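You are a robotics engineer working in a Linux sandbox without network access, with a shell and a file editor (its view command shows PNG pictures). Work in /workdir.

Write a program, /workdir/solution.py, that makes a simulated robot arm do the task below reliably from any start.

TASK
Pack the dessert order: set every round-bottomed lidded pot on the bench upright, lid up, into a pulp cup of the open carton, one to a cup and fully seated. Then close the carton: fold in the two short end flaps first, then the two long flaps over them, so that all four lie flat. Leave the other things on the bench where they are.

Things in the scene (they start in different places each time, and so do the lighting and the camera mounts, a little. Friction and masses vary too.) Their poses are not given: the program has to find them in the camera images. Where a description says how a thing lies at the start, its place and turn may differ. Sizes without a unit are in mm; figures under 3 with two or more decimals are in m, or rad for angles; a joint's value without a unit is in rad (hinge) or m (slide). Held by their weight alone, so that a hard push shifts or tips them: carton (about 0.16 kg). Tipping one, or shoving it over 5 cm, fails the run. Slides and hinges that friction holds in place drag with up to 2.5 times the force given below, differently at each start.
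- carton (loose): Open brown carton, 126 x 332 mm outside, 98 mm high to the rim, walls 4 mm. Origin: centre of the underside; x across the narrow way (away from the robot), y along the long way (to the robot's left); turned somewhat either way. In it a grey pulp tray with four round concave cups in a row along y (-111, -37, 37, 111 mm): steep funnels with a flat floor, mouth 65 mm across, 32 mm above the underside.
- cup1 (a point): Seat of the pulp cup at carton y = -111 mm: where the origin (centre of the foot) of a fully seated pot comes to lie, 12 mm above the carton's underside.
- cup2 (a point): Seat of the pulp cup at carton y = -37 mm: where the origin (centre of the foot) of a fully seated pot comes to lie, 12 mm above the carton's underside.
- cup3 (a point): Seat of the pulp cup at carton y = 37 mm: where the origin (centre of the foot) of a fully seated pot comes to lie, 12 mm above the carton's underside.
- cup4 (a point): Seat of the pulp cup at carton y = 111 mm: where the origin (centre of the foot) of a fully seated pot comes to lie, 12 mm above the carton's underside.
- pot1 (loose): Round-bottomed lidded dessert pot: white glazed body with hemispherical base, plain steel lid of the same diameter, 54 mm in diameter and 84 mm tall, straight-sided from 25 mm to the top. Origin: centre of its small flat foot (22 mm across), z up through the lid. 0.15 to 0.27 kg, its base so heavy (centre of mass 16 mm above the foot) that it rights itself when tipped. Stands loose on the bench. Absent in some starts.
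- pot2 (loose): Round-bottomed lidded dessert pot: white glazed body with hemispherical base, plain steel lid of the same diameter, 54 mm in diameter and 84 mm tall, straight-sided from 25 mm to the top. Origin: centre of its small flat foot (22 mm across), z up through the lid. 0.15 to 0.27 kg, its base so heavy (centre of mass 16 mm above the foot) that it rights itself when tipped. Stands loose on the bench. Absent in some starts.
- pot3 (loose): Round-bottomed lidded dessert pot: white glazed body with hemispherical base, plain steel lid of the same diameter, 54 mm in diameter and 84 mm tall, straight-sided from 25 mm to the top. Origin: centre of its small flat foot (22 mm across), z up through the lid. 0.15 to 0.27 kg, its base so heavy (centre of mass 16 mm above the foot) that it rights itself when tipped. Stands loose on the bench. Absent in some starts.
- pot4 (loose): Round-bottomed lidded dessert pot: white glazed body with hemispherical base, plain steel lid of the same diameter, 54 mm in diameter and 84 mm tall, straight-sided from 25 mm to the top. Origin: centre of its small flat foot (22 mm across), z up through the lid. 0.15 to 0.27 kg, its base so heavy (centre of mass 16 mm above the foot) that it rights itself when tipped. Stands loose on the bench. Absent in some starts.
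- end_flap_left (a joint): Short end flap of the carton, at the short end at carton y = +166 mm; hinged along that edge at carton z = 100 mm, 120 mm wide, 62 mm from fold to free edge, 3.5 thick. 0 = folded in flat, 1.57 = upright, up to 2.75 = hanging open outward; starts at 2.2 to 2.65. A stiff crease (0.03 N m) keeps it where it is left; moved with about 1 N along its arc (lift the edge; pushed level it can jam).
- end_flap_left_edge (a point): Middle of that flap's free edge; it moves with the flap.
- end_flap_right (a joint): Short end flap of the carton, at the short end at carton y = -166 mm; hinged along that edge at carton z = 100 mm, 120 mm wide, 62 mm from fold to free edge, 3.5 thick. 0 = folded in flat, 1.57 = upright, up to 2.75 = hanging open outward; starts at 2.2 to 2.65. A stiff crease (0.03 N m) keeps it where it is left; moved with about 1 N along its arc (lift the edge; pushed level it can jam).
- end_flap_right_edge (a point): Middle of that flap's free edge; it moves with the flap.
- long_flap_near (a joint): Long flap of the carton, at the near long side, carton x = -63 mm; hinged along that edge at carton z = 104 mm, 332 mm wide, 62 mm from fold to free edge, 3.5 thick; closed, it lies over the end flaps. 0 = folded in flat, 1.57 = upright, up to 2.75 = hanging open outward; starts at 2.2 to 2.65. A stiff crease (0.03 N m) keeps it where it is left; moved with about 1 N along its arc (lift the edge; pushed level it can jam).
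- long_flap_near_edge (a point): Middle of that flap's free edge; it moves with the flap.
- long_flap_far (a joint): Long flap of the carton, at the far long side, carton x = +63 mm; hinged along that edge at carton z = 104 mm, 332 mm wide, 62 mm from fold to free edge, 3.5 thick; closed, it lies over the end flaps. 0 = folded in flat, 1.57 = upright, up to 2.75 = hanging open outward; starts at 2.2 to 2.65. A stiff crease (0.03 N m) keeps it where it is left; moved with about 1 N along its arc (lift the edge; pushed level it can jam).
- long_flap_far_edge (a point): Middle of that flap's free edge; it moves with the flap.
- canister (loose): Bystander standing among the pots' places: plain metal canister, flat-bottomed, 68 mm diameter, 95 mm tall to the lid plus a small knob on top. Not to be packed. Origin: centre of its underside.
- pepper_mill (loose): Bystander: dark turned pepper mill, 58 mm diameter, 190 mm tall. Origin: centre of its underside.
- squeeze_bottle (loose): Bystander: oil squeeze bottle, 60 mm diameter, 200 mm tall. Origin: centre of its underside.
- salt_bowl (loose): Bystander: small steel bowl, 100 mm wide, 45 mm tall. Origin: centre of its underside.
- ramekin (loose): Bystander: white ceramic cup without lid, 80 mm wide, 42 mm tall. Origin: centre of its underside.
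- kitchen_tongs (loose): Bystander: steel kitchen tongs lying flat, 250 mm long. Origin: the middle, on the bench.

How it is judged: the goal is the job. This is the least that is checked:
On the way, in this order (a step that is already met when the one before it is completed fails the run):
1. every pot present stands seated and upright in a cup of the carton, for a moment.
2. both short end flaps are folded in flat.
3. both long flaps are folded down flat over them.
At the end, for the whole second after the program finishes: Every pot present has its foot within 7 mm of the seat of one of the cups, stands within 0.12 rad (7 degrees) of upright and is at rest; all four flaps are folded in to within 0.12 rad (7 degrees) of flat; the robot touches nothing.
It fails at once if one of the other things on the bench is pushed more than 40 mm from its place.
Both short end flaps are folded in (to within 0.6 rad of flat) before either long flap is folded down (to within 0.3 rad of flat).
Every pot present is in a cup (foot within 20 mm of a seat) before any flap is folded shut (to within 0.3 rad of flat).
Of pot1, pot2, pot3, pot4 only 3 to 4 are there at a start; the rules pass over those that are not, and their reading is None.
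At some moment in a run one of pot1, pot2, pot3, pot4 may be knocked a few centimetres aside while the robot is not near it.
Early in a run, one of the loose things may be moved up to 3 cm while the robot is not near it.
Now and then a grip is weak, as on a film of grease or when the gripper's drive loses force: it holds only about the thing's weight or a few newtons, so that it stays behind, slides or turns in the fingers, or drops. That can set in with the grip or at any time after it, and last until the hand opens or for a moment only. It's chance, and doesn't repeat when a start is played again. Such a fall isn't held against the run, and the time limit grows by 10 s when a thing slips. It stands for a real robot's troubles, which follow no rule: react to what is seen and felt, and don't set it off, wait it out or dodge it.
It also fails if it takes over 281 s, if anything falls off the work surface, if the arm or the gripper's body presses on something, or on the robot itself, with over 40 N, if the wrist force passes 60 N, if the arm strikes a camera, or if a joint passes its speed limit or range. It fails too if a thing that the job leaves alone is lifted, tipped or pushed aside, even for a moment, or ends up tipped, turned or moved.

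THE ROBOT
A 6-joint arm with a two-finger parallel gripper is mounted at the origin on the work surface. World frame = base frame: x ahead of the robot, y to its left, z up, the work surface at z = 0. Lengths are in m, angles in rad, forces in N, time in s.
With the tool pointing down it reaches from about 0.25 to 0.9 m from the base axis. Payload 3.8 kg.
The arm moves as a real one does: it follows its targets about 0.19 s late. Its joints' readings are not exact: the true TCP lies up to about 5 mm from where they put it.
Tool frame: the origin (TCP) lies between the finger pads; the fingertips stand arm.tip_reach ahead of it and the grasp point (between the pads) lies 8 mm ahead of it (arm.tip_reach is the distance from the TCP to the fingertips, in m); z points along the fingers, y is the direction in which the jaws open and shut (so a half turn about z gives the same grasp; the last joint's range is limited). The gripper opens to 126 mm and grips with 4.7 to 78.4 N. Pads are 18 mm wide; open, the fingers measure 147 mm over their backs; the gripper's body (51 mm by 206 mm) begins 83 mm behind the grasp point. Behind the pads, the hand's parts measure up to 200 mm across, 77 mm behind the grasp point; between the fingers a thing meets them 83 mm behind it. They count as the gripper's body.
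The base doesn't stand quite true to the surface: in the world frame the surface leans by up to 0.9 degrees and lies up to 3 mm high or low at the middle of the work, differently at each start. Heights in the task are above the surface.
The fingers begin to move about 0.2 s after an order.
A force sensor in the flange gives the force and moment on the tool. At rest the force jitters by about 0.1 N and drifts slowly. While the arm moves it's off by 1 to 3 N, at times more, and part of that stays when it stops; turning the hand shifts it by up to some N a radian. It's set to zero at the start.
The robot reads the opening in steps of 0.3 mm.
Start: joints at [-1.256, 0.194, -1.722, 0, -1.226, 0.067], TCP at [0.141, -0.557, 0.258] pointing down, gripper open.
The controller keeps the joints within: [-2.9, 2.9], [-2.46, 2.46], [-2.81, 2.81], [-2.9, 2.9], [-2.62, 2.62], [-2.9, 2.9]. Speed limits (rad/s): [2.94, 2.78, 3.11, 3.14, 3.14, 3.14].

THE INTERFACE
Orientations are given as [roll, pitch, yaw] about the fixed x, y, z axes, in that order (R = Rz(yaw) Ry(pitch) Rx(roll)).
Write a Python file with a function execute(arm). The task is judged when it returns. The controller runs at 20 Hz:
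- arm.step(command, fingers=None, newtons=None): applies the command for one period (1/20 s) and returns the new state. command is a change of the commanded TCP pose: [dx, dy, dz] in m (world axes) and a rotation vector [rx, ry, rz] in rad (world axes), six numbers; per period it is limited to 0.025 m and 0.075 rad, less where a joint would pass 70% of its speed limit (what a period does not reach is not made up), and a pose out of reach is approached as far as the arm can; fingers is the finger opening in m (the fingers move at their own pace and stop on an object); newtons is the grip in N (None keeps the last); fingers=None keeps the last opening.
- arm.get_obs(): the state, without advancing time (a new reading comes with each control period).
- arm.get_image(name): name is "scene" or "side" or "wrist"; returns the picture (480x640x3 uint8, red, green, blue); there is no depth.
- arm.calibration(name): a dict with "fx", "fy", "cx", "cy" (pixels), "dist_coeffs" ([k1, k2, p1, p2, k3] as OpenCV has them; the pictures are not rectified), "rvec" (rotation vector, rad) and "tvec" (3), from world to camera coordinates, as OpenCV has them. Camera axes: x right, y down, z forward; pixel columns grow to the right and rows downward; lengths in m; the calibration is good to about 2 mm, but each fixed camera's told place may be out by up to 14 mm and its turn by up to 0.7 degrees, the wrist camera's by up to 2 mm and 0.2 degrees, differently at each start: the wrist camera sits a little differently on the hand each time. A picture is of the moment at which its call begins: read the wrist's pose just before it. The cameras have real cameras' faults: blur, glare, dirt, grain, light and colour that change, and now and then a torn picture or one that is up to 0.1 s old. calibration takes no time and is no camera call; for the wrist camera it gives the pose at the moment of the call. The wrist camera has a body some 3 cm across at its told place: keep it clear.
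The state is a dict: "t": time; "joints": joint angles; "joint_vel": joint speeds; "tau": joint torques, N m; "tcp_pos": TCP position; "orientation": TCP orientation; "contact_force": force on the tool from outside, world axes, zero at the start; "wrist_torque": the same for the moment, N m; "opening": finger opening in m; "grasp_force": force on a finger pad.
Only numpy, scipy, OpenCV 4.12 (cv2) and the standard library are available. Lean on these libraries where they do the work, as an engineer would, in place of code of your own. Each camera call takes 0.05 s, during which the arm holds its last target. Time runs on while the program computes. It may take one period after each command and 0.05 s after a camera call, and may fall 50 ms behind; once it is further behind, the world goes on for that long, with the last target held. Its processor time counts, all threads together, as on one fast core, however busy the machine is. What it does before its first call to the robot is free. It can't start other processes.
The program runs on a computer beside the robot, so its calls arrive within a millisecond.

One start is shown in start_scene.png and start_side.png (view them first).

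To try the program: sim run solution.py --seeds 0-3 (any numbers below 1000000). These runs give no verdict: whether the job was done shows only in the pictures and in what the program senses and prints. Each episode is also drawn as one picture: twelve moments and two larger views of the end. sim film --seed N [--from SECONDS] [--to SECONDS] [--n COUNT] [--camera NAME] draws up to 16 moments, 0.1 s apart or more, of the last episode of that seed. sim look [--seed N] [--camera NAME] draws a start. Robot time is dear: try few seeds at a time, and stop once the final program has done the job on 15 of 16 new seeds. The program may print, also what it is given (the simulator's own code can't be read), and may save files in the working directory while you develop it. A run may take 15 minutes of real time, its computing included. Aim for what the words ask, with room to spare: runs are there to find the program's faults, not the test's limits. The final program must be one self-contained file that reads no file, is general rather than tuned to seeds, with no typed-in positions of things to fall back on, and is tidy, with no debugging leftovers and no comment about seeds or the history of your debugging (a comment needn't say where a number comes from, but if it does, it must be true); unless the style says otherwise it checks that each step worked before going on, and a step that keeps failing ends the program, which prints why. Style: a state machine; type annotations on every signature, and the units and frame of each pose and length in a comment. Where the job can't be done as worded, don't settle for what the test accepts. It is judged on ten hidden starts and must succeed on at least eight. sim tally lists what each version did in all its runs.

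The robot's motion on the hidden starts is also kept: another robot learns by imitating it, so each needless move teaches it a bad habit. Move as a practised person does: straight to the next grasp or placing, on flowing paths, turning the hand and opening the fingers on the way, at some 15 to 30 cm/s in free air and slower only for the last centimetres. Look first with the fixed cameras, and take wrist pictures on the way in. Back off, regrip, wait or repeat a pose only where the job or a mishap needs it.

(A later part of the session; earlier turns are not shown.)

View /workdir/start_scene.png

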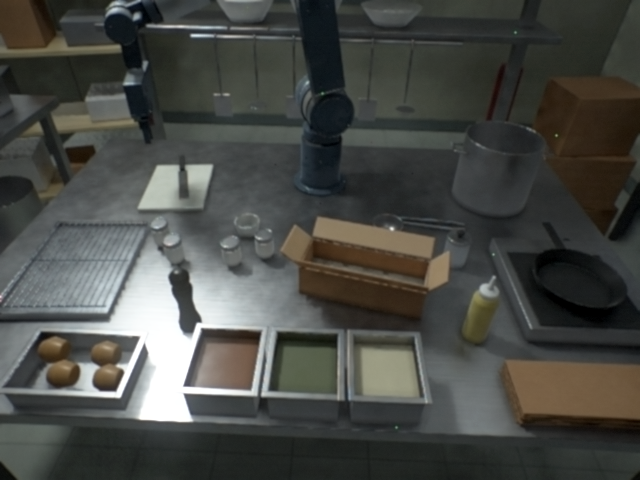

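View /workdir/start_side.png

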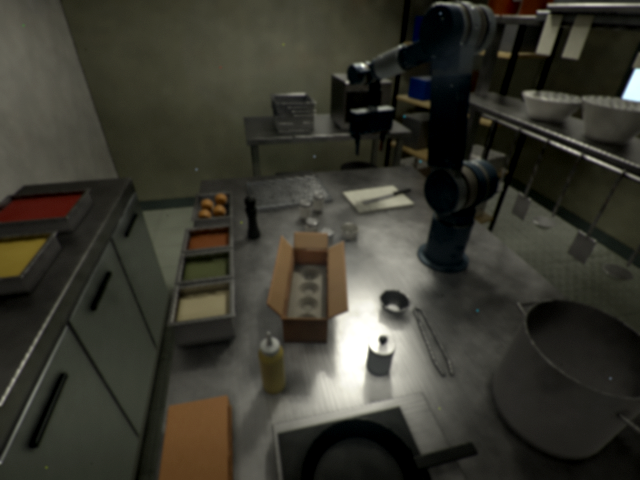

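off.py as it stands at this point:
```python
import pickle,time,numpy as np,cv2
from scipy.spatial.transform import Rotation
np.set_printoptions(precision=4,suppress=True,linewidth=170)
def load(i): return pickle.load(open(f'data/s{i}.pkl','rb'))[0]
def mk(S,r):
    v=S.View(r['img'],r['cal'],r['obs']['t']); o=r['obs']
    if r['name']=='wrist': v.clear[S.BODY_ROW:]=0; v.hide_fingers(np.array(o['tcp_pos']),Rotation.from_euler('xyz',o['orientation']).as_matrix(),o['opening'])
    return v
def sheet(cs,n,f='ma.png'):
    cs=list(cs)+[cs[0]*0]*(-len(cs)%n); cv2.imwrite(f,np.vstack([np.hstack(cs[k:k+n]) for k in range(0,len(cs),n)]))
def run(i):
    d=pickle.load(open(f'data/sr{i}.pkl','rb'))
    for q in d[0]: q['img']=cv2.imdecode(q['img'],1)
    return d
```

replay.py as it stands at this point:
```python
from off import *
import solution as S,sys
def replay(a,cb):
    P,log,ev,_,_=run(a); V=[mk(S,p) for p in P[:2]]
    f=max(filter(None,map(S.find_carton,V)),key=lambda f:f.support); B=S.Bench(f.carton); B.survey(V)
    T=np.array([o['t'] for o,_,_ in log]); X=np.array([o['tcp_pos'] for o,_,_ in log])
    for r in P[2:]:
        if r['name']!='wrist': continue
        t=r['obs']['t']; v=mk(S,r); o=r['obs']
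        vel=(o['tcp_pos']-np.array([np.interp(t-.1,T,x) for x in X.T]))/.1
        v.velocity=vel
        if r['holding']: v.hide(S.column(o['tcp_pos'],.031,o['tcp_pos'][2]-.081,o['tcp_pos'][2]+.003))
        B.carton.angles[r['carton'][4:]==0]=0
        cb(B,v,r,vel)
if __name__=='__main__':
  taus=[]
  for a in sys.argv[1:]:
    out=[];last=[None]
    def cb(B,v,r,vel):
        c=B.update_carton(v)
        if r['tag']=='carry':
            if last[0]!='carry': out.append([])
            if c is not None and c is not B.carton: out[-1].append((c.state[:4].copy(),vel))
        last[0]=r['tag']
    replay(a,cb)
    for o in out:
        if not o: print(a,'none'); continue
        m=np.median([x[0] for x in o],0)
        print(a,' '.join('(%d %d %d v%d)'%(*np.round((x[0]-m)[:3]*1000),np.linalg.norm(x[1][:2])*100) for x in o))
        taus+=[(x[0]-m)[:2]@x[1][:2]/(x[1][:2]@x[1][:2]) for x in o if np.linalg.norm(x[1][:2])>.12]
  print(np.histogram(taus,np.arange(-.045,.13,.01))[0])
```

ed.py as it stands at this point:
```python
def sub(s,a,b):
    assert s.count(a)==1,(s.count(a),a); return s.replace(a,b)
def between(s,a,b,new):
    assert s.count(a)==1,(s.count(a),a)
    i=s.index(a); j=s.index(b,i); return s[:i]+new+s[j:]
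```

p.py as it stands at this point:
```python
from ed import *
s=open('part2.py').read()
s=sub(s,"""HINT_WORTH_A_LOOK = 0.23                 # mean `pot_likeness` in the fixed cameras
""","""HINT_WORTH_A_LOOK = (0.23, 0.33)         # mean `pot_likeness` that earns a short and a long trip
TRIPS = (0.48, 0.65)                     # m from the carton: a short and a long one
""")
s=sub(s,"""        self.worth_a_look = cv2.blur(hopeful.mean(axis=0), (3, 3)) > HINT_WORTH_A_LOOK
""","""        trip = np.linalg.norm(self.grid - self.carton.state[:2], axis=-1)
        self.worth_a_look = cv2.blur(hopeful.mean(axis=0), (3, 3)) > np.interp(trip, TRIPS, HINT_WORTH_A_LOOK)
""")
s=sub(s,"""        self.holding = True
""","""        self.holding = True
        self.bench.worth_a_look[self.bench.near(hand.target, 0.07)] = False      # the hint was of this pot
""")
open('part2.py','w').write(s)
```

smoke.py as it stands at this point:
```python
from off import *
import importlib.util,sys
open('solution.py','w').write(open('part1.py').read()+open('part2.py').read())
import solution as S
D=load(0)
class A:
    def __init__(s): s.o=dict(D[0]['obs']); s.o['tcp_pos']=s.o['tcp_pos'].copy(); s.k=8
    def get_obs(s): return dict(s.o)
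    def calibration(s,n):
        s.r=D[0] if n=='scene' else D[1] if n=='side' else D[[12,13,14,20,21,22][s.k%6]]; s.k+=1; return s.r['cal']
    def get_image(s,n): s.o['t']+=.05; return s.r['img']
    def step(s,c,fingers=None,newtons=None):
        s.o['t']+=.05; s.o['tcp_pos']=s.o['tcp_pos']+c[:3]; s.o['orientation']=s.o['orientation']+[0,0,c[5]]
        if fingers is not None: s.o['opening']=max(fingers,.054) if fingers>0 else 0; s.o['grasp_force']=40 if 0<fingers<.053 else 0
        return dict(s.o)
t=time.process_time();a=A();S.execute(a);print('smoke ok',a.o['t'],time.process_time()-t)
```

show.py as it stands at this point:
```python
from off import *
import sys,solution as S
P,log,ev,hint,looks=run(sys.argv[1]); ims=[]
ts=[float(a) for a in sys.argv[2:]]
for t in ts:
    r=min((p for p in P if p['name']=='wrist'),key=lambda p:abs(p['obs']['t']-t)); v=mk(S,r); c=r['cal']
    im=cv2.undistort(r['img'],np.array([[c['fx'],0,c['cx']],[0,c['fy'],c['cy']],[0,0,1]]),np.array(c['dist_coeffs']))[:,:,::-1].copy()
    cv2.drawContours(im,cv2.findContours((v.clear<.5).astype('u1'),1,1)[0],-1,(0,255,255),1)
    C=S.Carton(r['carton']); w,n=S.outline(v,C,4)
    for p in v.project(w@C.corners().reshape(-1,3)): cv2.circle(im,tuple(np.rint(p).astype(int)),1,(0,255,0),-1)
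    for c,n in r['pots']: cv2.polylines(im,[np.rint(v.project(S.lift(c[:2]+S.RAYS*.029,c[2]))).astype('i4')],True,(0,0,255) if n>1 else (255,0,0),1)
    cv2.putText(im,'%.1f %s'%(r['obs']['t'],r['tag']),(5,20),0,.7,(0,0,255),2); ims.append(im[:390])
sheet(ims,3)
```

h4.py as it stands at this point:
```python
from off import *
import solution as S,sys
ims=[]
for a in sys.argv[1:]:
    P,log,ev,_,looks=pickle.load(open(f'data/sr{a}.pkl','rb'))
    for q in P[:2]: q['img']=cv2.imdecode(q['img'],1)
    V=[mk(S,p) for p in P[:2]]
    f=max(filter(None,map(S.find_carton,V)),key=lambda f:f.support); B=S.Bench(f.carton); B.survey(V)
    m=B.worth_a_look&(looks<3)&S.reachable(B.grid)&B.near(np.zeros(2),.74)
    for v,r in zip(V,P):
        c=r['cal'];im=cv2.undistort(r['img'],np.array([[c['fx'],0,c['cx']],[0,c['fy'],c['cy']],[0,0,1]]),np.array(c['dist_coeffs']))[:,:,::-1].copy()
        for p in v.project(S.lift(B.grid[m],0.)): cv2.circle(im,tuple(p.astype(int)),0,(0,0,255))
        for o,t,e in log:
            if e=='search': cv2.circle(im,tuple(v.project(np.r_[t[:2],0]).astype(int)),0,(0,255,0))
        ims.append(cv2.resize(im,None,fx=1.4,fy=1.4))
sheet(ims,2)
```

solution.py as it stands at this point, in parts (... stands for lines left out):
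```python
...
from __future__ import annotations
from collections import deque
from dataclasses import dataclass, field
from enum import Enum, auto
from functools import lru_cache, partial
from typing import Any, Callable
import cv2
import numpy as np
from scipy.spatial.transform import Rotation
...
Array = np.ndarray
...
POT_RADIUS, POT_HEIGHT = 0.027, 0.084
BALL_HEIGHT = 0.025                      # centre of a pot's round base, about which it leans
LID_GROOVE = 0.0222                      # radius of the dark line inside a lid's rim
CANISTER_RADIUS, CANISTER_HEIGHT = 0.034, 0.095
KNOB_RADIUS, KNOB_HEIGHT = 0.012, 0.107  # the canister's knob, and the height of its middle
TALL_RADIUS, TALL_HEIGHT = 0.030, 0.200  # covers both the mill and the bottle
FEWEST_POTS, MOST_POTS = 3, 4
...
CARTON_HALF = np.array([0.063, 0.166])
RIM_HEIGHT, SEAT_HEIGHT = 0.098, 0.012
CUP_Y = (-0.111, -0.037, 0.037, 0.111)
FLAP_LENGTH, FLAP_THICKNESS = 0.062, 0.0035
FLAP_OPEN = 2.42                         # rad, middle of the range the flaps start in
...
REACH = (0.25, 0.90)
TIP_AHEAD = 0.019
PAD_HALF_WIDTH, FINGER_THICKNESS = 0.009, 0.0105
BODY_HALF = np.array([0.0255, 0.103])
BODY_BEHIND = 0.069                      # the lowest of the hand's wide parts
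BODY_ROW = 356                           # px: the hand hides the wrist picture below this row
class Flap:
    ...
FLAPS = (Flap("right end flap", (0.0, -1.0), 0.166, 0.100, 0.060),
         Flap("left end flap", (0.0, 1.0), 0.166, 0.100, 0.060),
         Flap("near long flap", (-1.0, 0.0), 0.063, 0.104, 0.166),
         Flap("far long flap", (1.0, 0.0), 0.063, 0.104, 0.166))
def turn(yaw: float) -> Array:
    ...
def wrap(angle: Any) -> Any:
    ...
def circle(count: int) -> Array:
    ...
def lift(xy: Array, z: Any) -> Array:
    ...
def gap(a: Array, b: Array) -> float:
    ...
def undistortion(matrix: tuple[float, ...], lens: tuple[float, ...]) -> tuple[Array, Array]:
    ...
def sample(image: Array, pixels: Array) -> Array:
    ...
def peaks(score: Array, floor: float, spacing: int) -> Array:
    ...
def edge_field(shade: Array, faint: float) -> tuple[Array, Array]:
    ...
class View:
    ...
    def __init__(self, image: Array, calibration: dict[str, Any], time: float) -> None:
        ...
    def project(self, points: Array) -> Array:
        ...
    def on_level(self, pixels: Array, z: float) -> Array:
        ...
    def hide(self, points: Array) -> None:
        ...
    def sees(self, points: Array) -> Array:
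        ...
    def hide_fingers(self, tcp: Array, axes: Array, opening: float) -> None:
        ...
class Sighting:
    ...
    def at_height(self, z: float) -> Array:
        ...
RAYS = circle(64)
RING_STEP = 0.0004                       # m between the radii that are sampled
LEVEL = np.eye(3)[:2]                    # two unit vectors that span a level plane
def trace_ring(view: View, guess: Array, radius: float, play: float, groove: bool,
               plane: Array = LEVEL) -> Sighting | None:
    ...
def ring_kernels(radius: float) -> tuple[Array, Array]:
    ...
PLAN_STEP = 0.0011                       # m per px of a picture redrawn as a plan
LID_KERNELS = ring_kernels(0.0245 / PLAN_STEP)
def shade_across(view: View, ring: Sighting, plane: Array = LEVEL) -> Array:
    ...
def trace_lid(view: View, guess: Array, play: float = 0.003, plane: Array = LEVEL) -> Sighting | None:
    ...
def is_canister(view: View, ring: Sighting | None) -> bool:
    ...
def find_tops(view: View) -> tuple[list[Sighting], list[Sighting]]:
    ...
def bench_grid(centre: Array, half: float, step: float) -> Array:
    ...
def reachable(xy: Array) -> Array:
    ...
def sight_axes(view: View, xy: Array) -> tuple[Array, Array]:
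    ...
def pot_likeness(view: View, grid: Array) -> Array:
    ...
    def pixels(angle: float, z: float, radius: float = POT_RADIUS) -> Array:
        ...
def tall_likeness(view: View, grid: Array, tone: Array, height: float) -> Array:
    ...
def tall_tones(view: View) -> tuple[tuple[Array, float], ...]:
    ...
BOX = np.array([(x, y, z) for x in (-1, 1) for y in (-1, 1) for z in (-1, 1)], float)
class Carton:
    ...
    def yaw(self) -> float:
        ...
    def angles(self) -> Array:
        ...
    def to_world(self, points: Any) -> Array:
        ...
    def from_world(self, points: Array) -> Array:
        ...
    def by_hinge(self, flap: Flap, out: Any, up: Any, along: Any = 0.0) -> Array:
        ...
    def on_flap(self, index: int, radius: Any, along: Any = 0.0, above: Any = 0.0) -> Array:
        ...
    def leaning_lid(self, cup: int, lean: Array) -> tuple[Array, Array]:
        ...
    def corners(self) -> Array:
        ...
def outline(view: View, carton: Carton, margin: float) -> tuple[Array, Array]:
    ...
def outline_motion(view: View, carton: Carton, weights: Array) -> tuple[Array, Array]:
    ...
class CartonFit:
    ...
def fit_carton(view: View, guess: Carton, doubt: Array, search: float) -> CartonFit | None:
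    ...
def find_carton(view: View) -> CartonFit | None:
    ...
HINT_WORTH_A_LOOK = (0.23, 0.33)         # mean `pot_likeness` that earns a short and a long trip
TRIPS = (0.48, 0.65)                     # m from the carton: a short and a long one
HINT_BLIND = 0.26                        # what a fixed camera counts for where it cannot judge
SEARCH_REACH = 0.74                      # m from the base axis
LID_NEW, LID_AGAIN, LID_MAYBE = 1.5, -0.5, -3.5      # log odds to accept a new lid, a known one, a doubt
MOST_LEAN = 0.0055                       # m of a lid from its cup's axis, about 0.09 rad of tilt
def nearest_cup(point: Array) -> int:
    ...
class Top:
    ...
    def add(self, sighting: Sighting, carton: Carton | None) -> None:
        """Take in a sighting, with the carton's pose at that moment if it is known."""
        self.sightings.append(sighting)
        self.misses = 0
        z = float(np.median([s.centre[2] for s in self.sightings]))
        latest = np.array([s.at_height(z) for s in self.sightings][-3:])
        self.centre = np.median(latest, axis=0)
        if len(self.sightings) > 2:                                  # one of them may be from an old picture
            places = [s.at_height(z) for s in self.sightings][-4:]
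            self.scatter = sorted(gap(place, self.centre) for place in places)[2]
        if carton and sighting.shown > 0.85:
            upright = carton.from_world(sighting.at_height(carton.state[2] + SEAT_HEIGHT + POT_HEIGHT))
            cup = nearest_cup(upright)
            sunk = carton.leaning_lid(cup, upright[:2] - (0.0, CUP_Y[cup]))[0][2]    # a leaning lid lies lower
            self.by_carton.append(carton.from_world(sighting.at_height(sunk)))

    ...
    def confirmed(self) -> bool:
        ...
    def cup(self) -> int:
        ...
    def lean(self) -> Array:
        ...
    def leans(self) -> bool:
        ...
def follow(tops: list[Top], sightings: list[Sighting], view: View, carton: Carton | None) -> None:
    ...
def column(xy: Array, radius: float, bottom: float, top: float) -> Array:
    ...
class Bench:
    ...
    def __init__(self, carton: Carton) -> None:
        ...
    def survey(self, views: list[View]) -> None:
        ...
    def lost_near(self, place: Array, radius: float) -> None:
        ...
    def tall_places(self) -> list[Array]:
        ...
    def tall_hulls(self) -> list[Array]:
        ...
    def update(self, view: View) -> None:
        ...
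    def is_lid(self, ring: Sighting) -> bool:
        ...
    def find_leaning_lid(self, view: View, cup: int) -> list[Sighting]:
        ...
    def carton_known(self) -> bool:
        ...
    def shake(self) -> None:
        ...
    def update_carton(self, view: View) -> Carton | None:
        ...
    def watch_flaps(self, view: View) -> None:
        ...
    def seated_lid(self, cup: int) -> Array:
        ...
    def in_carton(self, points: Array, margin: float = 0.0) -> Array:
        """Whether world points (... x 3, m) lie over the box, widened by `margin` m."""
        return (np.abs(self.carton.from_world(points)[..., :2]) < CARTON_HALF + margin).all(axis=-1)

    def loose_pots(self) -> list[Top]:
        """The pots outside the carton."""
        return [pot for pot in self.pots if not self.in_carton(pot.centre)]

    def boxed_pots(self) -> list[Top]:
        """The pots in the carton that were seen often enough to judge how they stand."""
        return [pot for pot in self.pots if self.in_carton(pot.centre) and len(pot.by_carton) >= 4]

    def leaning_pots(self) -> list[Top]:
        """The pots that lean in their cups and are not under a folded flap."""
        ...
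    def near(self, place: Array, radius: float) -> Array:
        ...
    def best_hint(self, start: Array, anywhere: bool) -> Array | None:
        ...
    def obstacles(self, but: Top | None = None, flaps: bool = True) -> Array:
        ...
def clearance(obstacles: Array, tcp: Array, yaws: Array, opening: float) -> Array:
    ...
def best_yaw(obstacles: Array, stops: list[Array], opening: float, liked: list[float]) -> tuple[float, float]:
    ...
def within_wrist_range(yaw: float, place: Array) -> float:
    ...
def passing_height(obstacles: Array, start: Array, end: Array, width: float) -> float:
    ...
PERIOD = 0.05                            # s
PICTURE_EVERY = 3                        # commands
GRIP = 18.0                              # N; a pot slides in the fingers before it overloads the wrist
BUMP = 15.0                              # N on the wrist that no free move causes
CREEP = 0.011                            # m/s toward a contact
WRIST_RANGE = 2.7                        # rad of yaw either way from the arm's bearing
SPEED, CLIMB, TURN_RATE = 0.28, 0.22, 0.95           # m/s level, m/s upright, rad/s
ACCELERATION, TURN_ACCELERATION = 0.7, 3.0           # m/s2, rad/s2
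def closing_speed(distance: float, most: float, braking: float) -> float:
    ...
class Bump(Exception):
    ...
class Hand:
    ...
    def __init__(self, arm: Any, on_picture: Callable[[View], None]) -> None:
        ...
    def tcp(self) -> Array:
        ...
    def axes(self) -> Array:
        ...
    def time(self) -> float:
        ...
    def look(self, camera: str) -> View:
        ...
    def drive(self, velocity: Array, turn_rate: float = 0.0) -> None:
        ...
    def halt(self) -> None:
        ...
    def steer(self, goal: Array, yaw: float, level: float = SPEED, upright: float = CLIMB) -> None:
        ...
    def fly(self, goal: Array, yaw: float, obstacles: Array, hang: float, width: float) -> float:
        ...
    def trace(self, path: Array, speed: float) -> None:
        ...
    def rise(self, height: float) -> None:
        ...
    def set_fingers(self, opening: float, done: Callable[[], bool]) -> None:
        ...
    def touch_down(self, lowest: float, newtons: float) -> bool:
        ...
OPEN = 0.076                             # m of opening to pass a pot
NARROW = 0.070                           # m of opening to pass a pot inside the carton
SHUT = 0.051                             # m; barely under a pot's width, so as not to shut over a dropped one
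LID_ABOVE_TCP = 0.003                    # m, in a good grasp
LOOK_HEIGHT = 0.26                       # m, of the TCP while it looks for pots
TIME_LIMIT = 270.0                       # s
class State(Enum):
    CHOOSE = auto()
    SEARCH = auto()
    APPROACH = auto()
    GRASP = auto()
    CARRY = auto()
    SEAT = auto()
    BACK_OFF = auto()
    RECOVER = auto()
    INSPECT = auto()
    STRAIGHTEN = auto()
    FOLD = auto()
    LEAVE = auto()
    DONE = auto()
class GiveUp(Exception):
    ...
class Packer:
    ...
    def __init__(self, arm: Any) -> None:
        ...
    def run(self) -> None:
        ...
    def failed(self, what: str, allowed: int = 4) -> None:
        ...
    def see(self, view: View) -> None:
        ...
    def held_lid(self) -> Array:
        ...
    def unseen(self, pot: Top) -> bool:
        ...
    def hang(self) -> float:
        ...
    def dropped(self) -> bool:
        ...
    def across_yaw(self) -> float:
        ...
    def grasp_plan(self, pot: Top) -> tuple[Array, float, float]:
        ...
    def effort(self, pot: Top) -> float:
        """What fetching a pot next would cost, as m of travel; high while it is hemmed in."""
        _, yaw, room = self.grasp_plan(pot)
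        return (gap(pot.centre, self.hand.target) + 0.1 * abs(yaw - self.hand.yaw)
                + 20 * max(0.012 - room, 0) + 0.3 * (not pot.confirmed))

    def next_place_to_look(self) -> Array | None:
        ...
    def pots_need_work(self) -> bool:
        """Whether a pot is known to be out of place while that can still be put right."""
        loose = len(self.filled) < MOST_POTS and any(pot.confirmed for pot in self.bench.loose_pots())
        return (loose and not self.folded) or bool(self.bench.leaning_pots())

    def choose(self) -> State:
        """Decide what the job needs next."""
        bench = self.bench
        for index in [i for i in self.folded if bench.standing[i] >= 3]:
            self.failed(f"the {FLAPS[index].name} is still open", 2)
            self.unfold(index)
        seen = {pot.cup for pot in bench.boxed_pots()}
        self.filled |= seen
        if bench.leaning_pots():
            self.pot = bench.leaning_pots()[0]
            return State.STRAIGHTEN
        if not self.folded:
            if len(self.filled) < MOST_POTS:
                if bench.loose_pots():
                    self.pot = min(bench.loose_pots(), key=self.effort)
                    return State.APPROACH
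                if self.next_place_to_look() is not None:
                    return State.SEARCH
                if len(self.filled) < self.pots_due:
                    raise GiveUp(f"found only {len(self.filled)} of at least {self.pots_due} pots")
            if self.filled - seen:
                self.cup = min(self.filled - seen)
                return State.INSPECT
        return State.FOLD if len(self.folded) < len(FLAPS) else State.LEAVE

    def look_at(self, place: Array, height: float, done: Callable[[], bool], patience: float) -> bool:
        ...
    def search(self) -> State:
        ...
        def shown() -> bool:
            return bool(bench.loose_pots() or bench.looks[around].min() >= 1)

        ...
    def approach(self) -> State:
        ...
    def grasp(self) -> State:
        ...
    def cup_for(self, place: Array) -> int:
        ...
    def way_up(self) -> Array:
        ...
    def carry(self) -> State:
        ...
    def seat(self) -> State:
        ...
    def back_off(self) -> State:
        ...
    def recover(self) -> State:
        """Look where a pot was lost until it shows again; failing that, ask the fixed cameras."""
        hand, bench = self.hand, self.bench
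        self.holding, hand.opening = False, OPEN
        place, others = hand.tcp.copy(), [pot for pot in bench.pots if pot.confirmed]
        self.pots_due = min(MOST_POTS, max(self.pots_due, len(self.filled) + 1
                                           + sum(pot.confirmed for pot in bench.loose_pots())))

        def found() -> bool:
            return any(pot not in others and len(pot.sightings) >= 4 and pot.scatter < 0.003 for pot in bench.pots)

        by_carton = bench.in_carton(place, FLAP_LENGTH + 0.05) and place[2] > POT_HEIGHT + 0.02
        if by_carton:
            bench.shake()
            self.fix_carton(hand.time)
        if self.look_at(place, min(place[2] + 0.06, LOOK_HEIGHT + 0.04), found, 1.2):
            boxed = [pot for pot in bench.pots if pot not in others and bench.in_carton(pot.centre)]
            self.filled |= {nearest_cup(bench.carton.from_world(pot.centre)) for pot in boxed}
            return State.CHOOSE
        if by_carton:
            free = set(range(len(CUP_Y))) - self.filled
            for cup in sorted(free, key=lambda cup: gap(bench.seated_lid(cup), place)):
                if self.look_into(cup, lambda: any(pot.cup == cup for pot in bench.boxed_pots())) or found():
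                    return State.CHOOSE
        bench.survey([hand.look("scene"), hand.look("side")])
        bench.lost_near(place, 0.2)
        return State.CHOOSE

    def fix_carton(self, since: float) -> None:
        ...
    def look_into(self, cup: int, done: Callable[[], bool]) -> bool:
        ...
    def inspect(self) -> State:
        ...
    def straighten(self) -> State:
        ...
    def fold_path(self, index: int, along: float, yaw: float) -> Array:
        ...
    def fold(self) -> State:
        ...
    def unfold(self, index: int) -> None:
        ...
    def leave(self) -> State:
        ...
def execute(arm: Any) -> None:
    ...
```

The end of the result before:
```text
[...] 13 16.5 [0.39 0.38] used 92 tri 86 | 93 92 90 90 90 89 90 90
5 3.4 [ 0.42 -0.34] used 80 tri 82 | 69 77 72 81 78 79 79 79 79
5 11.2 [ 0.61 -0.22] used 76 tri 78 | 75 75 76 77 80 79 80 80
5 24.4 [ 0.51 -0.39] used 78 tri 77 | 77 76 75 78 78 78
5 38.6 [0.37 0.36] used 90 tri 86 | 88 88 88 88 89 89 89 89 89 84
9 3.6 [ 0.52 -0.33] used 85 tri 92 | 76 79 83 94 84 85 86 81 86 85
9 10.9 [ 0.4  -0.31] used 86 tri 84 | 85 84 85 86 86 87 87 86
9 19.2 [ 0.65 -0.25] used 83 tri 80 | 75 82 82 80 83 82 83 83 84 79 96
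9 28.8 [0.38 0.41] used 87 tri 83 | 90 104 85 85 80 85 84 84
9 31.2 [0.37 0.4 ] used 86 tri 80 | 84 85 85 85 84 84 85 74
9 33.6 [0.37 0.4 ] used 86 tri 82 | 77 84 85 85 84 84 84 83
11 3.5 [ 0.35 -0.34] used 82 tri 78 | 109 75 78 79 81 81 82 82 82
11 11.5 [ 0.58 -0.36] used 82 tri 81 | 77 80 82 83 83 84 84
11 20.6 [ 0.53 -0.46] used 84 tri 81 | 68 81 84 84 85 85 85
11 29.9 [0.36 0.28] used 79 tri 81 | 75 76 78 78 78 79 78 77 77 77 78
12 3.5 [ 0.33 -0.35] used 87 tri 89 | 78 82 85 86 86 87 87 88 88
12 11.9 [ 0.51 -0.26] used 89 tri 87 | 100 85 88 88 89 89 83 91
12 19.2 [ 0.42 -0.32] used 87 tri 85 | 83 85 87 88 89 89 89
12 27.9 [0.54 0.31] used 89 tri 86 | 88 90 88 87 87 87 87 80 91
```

```bash
cd /workdir && cat > z2.py <<'E'
from off import *
import solution as S,sys
from replay import replay
for a in sys.argv[1:]:
    _,log,ev,_,_=pickle.load(open(f'data/sr{a}.pkl','rb'))
    gs=[];last=''
    for o,t,e in log:
        if e=='grasp' and last!='grasp': gs.append((o['t'],t))
        last=e
    def cb(B,v,r,vel):
        if not gs: return
        B.update(v)
        t,p=gs[0]
        if v.time>t-.65:
            gs.pop(0); top=min(B.pots,key=lambda q:S.gap(q.centre,p)); z=np.array([s.centre[2] for s in top.sightings])*1000
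            print(a,'%.1f'%t,'used %.0f p25 %.0f p50 %.0f |'%(p[2]*1000+3,*np.percentile(z,[25,50])),' '.join('%.0f/%.0f'%(s.centre[2]*1000,s.odds) for s in top.sightings))
    replay(a,cb)
E
python3 z2.py 103 100 101 102 13 5
```

```text
103 4.0 used 77 p25 75 p50 75 | 66/3 75/6 75/9 76/9 98/7 77/7
103 8.4 used 100 p25 77 p50 99 | 104/2 102/-0 103/2 99/0 101/1 74/7 76/8 77/8 78/8
103 11.6 used 89 p25 85 p50 94 | 103/3 91/1 76/10 83/12 97/7 97/7
103 19.7 used 78 p25 75 p50 78 | 80/8 78/7 80/3 63/4 102/4 74/7 75/8 77/6 79/6
103 27.6 used 85 p25 82 p50 83 | 86/1 76/-0 95/1 87/4 82/10 83/12 82/12 79/11 83/12
100 3.5 used 85 p25 79 p50 84 | 84/8 84/9 66/9 75/12 84/12 84/12 85/11
100 11.1 used 82 p25 80 p50 81 | 105/4 79/8 80/7 81/11 81/12 82/13 83/12
100 18.9 used 80 p25 79 p50 79 | 77/9 79/5 79/7 79/9 81/7 82/11 83/11 82/12 79/9
100 27.6 used 83 p25 79 p50 82 | 73/7 80/10 83/12 84/13 85/13 78/11
101 4.3 used 83 p25 82 p50 83 | 82/6 89/9 84/12 84/9 82/8 82/13 83/13 83/13
101 11.8 used 85 p25 83 p50 84 | 85/14 84/13 83/12 105/2 108/3 79/8 83/12 83/13 84/13
101 19.3 used 88 p25 86 p50 86 | 86/10 87/10 87/10 80/5 85/7 86/13 87/13
101 32.9 used 84 p25 80 p50 82 | 79/8 82/10 82/11 82/12 82/12 75/11
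102 3.5 used 79 p25 76 p50 78 | 73/3 108/0 75/4 78/6 77/11 79/13 79/14
102 10.7 used 75 p25 74 p50 74 | 74/8 74/7 74/8 73/9 72/4 76/7 77/12 79/13 80/13
102 19.0 used 84 p25 81 p50 83 | 81/12 83/13 83/13 84/13 84/13 71/13
13 3.2 used 81 p25 76 p50 80 | 73/7 74/9 78/10 80/11 83/12 83/13 84/13
13 9.7 used 85 p25 84 p50 84 | 84/10 89/6 82/10 85/9 83/13 84/13 85/13
13 16.5 used 92 p25 90 p50 90 | 93/2 92/6 90/11 90/12 90/10 89/12
5 3.4 used 80 p25 73 p50 78 | 69/8 77/10 72/12 81/13 78/13 79/12
5 11.2 used 76 p25 75 p50 75 | 72/7 75/9 73/10 75/6 75/11 76/13 77/13 80/11 79/10
5 24.4 used 78 p25 76 p50 77 | 78/12 76/13 75/13 107/4 79/10 77/6 76/11 75/13 78/13
5 38.6 used 90 p25 88 p50 89 | 88/4 88/3 88/3 89/2 89/3 89/4
```

```bash
cd /workdir && cat > p.py <<'E'
from ed import *
s=open('part2.py').read()
s=sub(s,"""        z = float(np.median([s.centre[2] for s in self.sightings]))
""","""        clearest = sorted(self.sightings, key=lambda s: s.odds)[-3:]     # a faint lid's size is easily misread
        z = float(np.median([s.centre[2] for s in clearest]))
""")
s=sub(s,"""        by_carton = bench.in_carton(place, FLAP_LENGTH + 0.05) and place[2] > POT_HEIGHT + 0.02
""","""        by_carton = bench.in_carton(place, FLAP_LENGTH + 0.05 if place[2] > POT_HEIGHT + 0.06 else 0.0)
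""")
s=sub(s,"""                if bench.loose_pots():
                    self.pot = min(bench.loose_pots(), key=self.effort)
                    return State.APPROACH
                if self.next_place_to_look() is not None:
                    return State.SEARCH
                if len(self.filled) < self.pots_due:
""","""                short, hinted = len(self.filled) < self.pots_due, self.next_place_to_look() is not None
                if bench.sure_of_loose_pot() or (bench.loose_pots() and (short or not hinted)):
                    self.pot = min(bench.loose_pots(), key=self.effort)
                    return State.APPROACH
                if hinted:
                    return State.SEARCH
                if short:
""")
s=sub(s,"""        loose = len(self.filled) < MOST_POTS and any(pot.confirmed for pot in self.bench.loose_pots())
""","""        loose = len(self.filled) < MOST_POTS and self.bench.sure_of_loose_pot()
""")
s=sub(s,"return bool(bench.loose_pots() or bench.looks[around].min() >= 1)","return bench.sure_of_loose_pot() or bool(bench.looks[around].min() >= 1)")
s=sub(s,"    def boxed_pots(self)","""    def sure_of_loose_pot(self) -> bool:
        \"\"\"Whether a pot outside the carton has been seen more than once.\"\"\"
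        return any(pot.confirmed for pot in self.loose_pots())

    def boxed_pots(self)""")
s=sub(s,"+ 0.3 * (not pot.confirmed))","+ 1.0 * (not pot.confirmed))")
open('part2.py','w').write(s)
E
python3 p.py && python3 smoke.py > sm.log && awk 'length>120{print FILENAME": "FNR}' solution.py; tail -1 sm.log
cat > ends.py <<'E'
import cv2,sys,numpy as np,glob,os
from off import sheet
ims=[]
for s in sys.argv[1:]:
    f=max(glob.glob(f'pics/film_*_{s}.png'),key=os.path.getmtime); im=cv2.imread(f)
    r=np.hstack([cv2.resize(im[:225,:300],(500,375),interpolation=2),cv2.resize(im[450:675,900:],(500,375),interpolation=2),cv2.resize(im[675:],(1000,375),interpolation=3)])
    cv2.putText(r,s,(10,60),0,1.2,(0,0,255),2); ims.append(r)
sheet(ims,1)
E
python3 show.py 101 17.8 18.2 26.8 27.2 27.6 28.0; cp ma.png mb.png; python3 ends.py 100 101 102 103
```

View /workdir/ma.png

View /workdir/mb.png

```text
smoke ok 42.49999999999972 8.530880839
```

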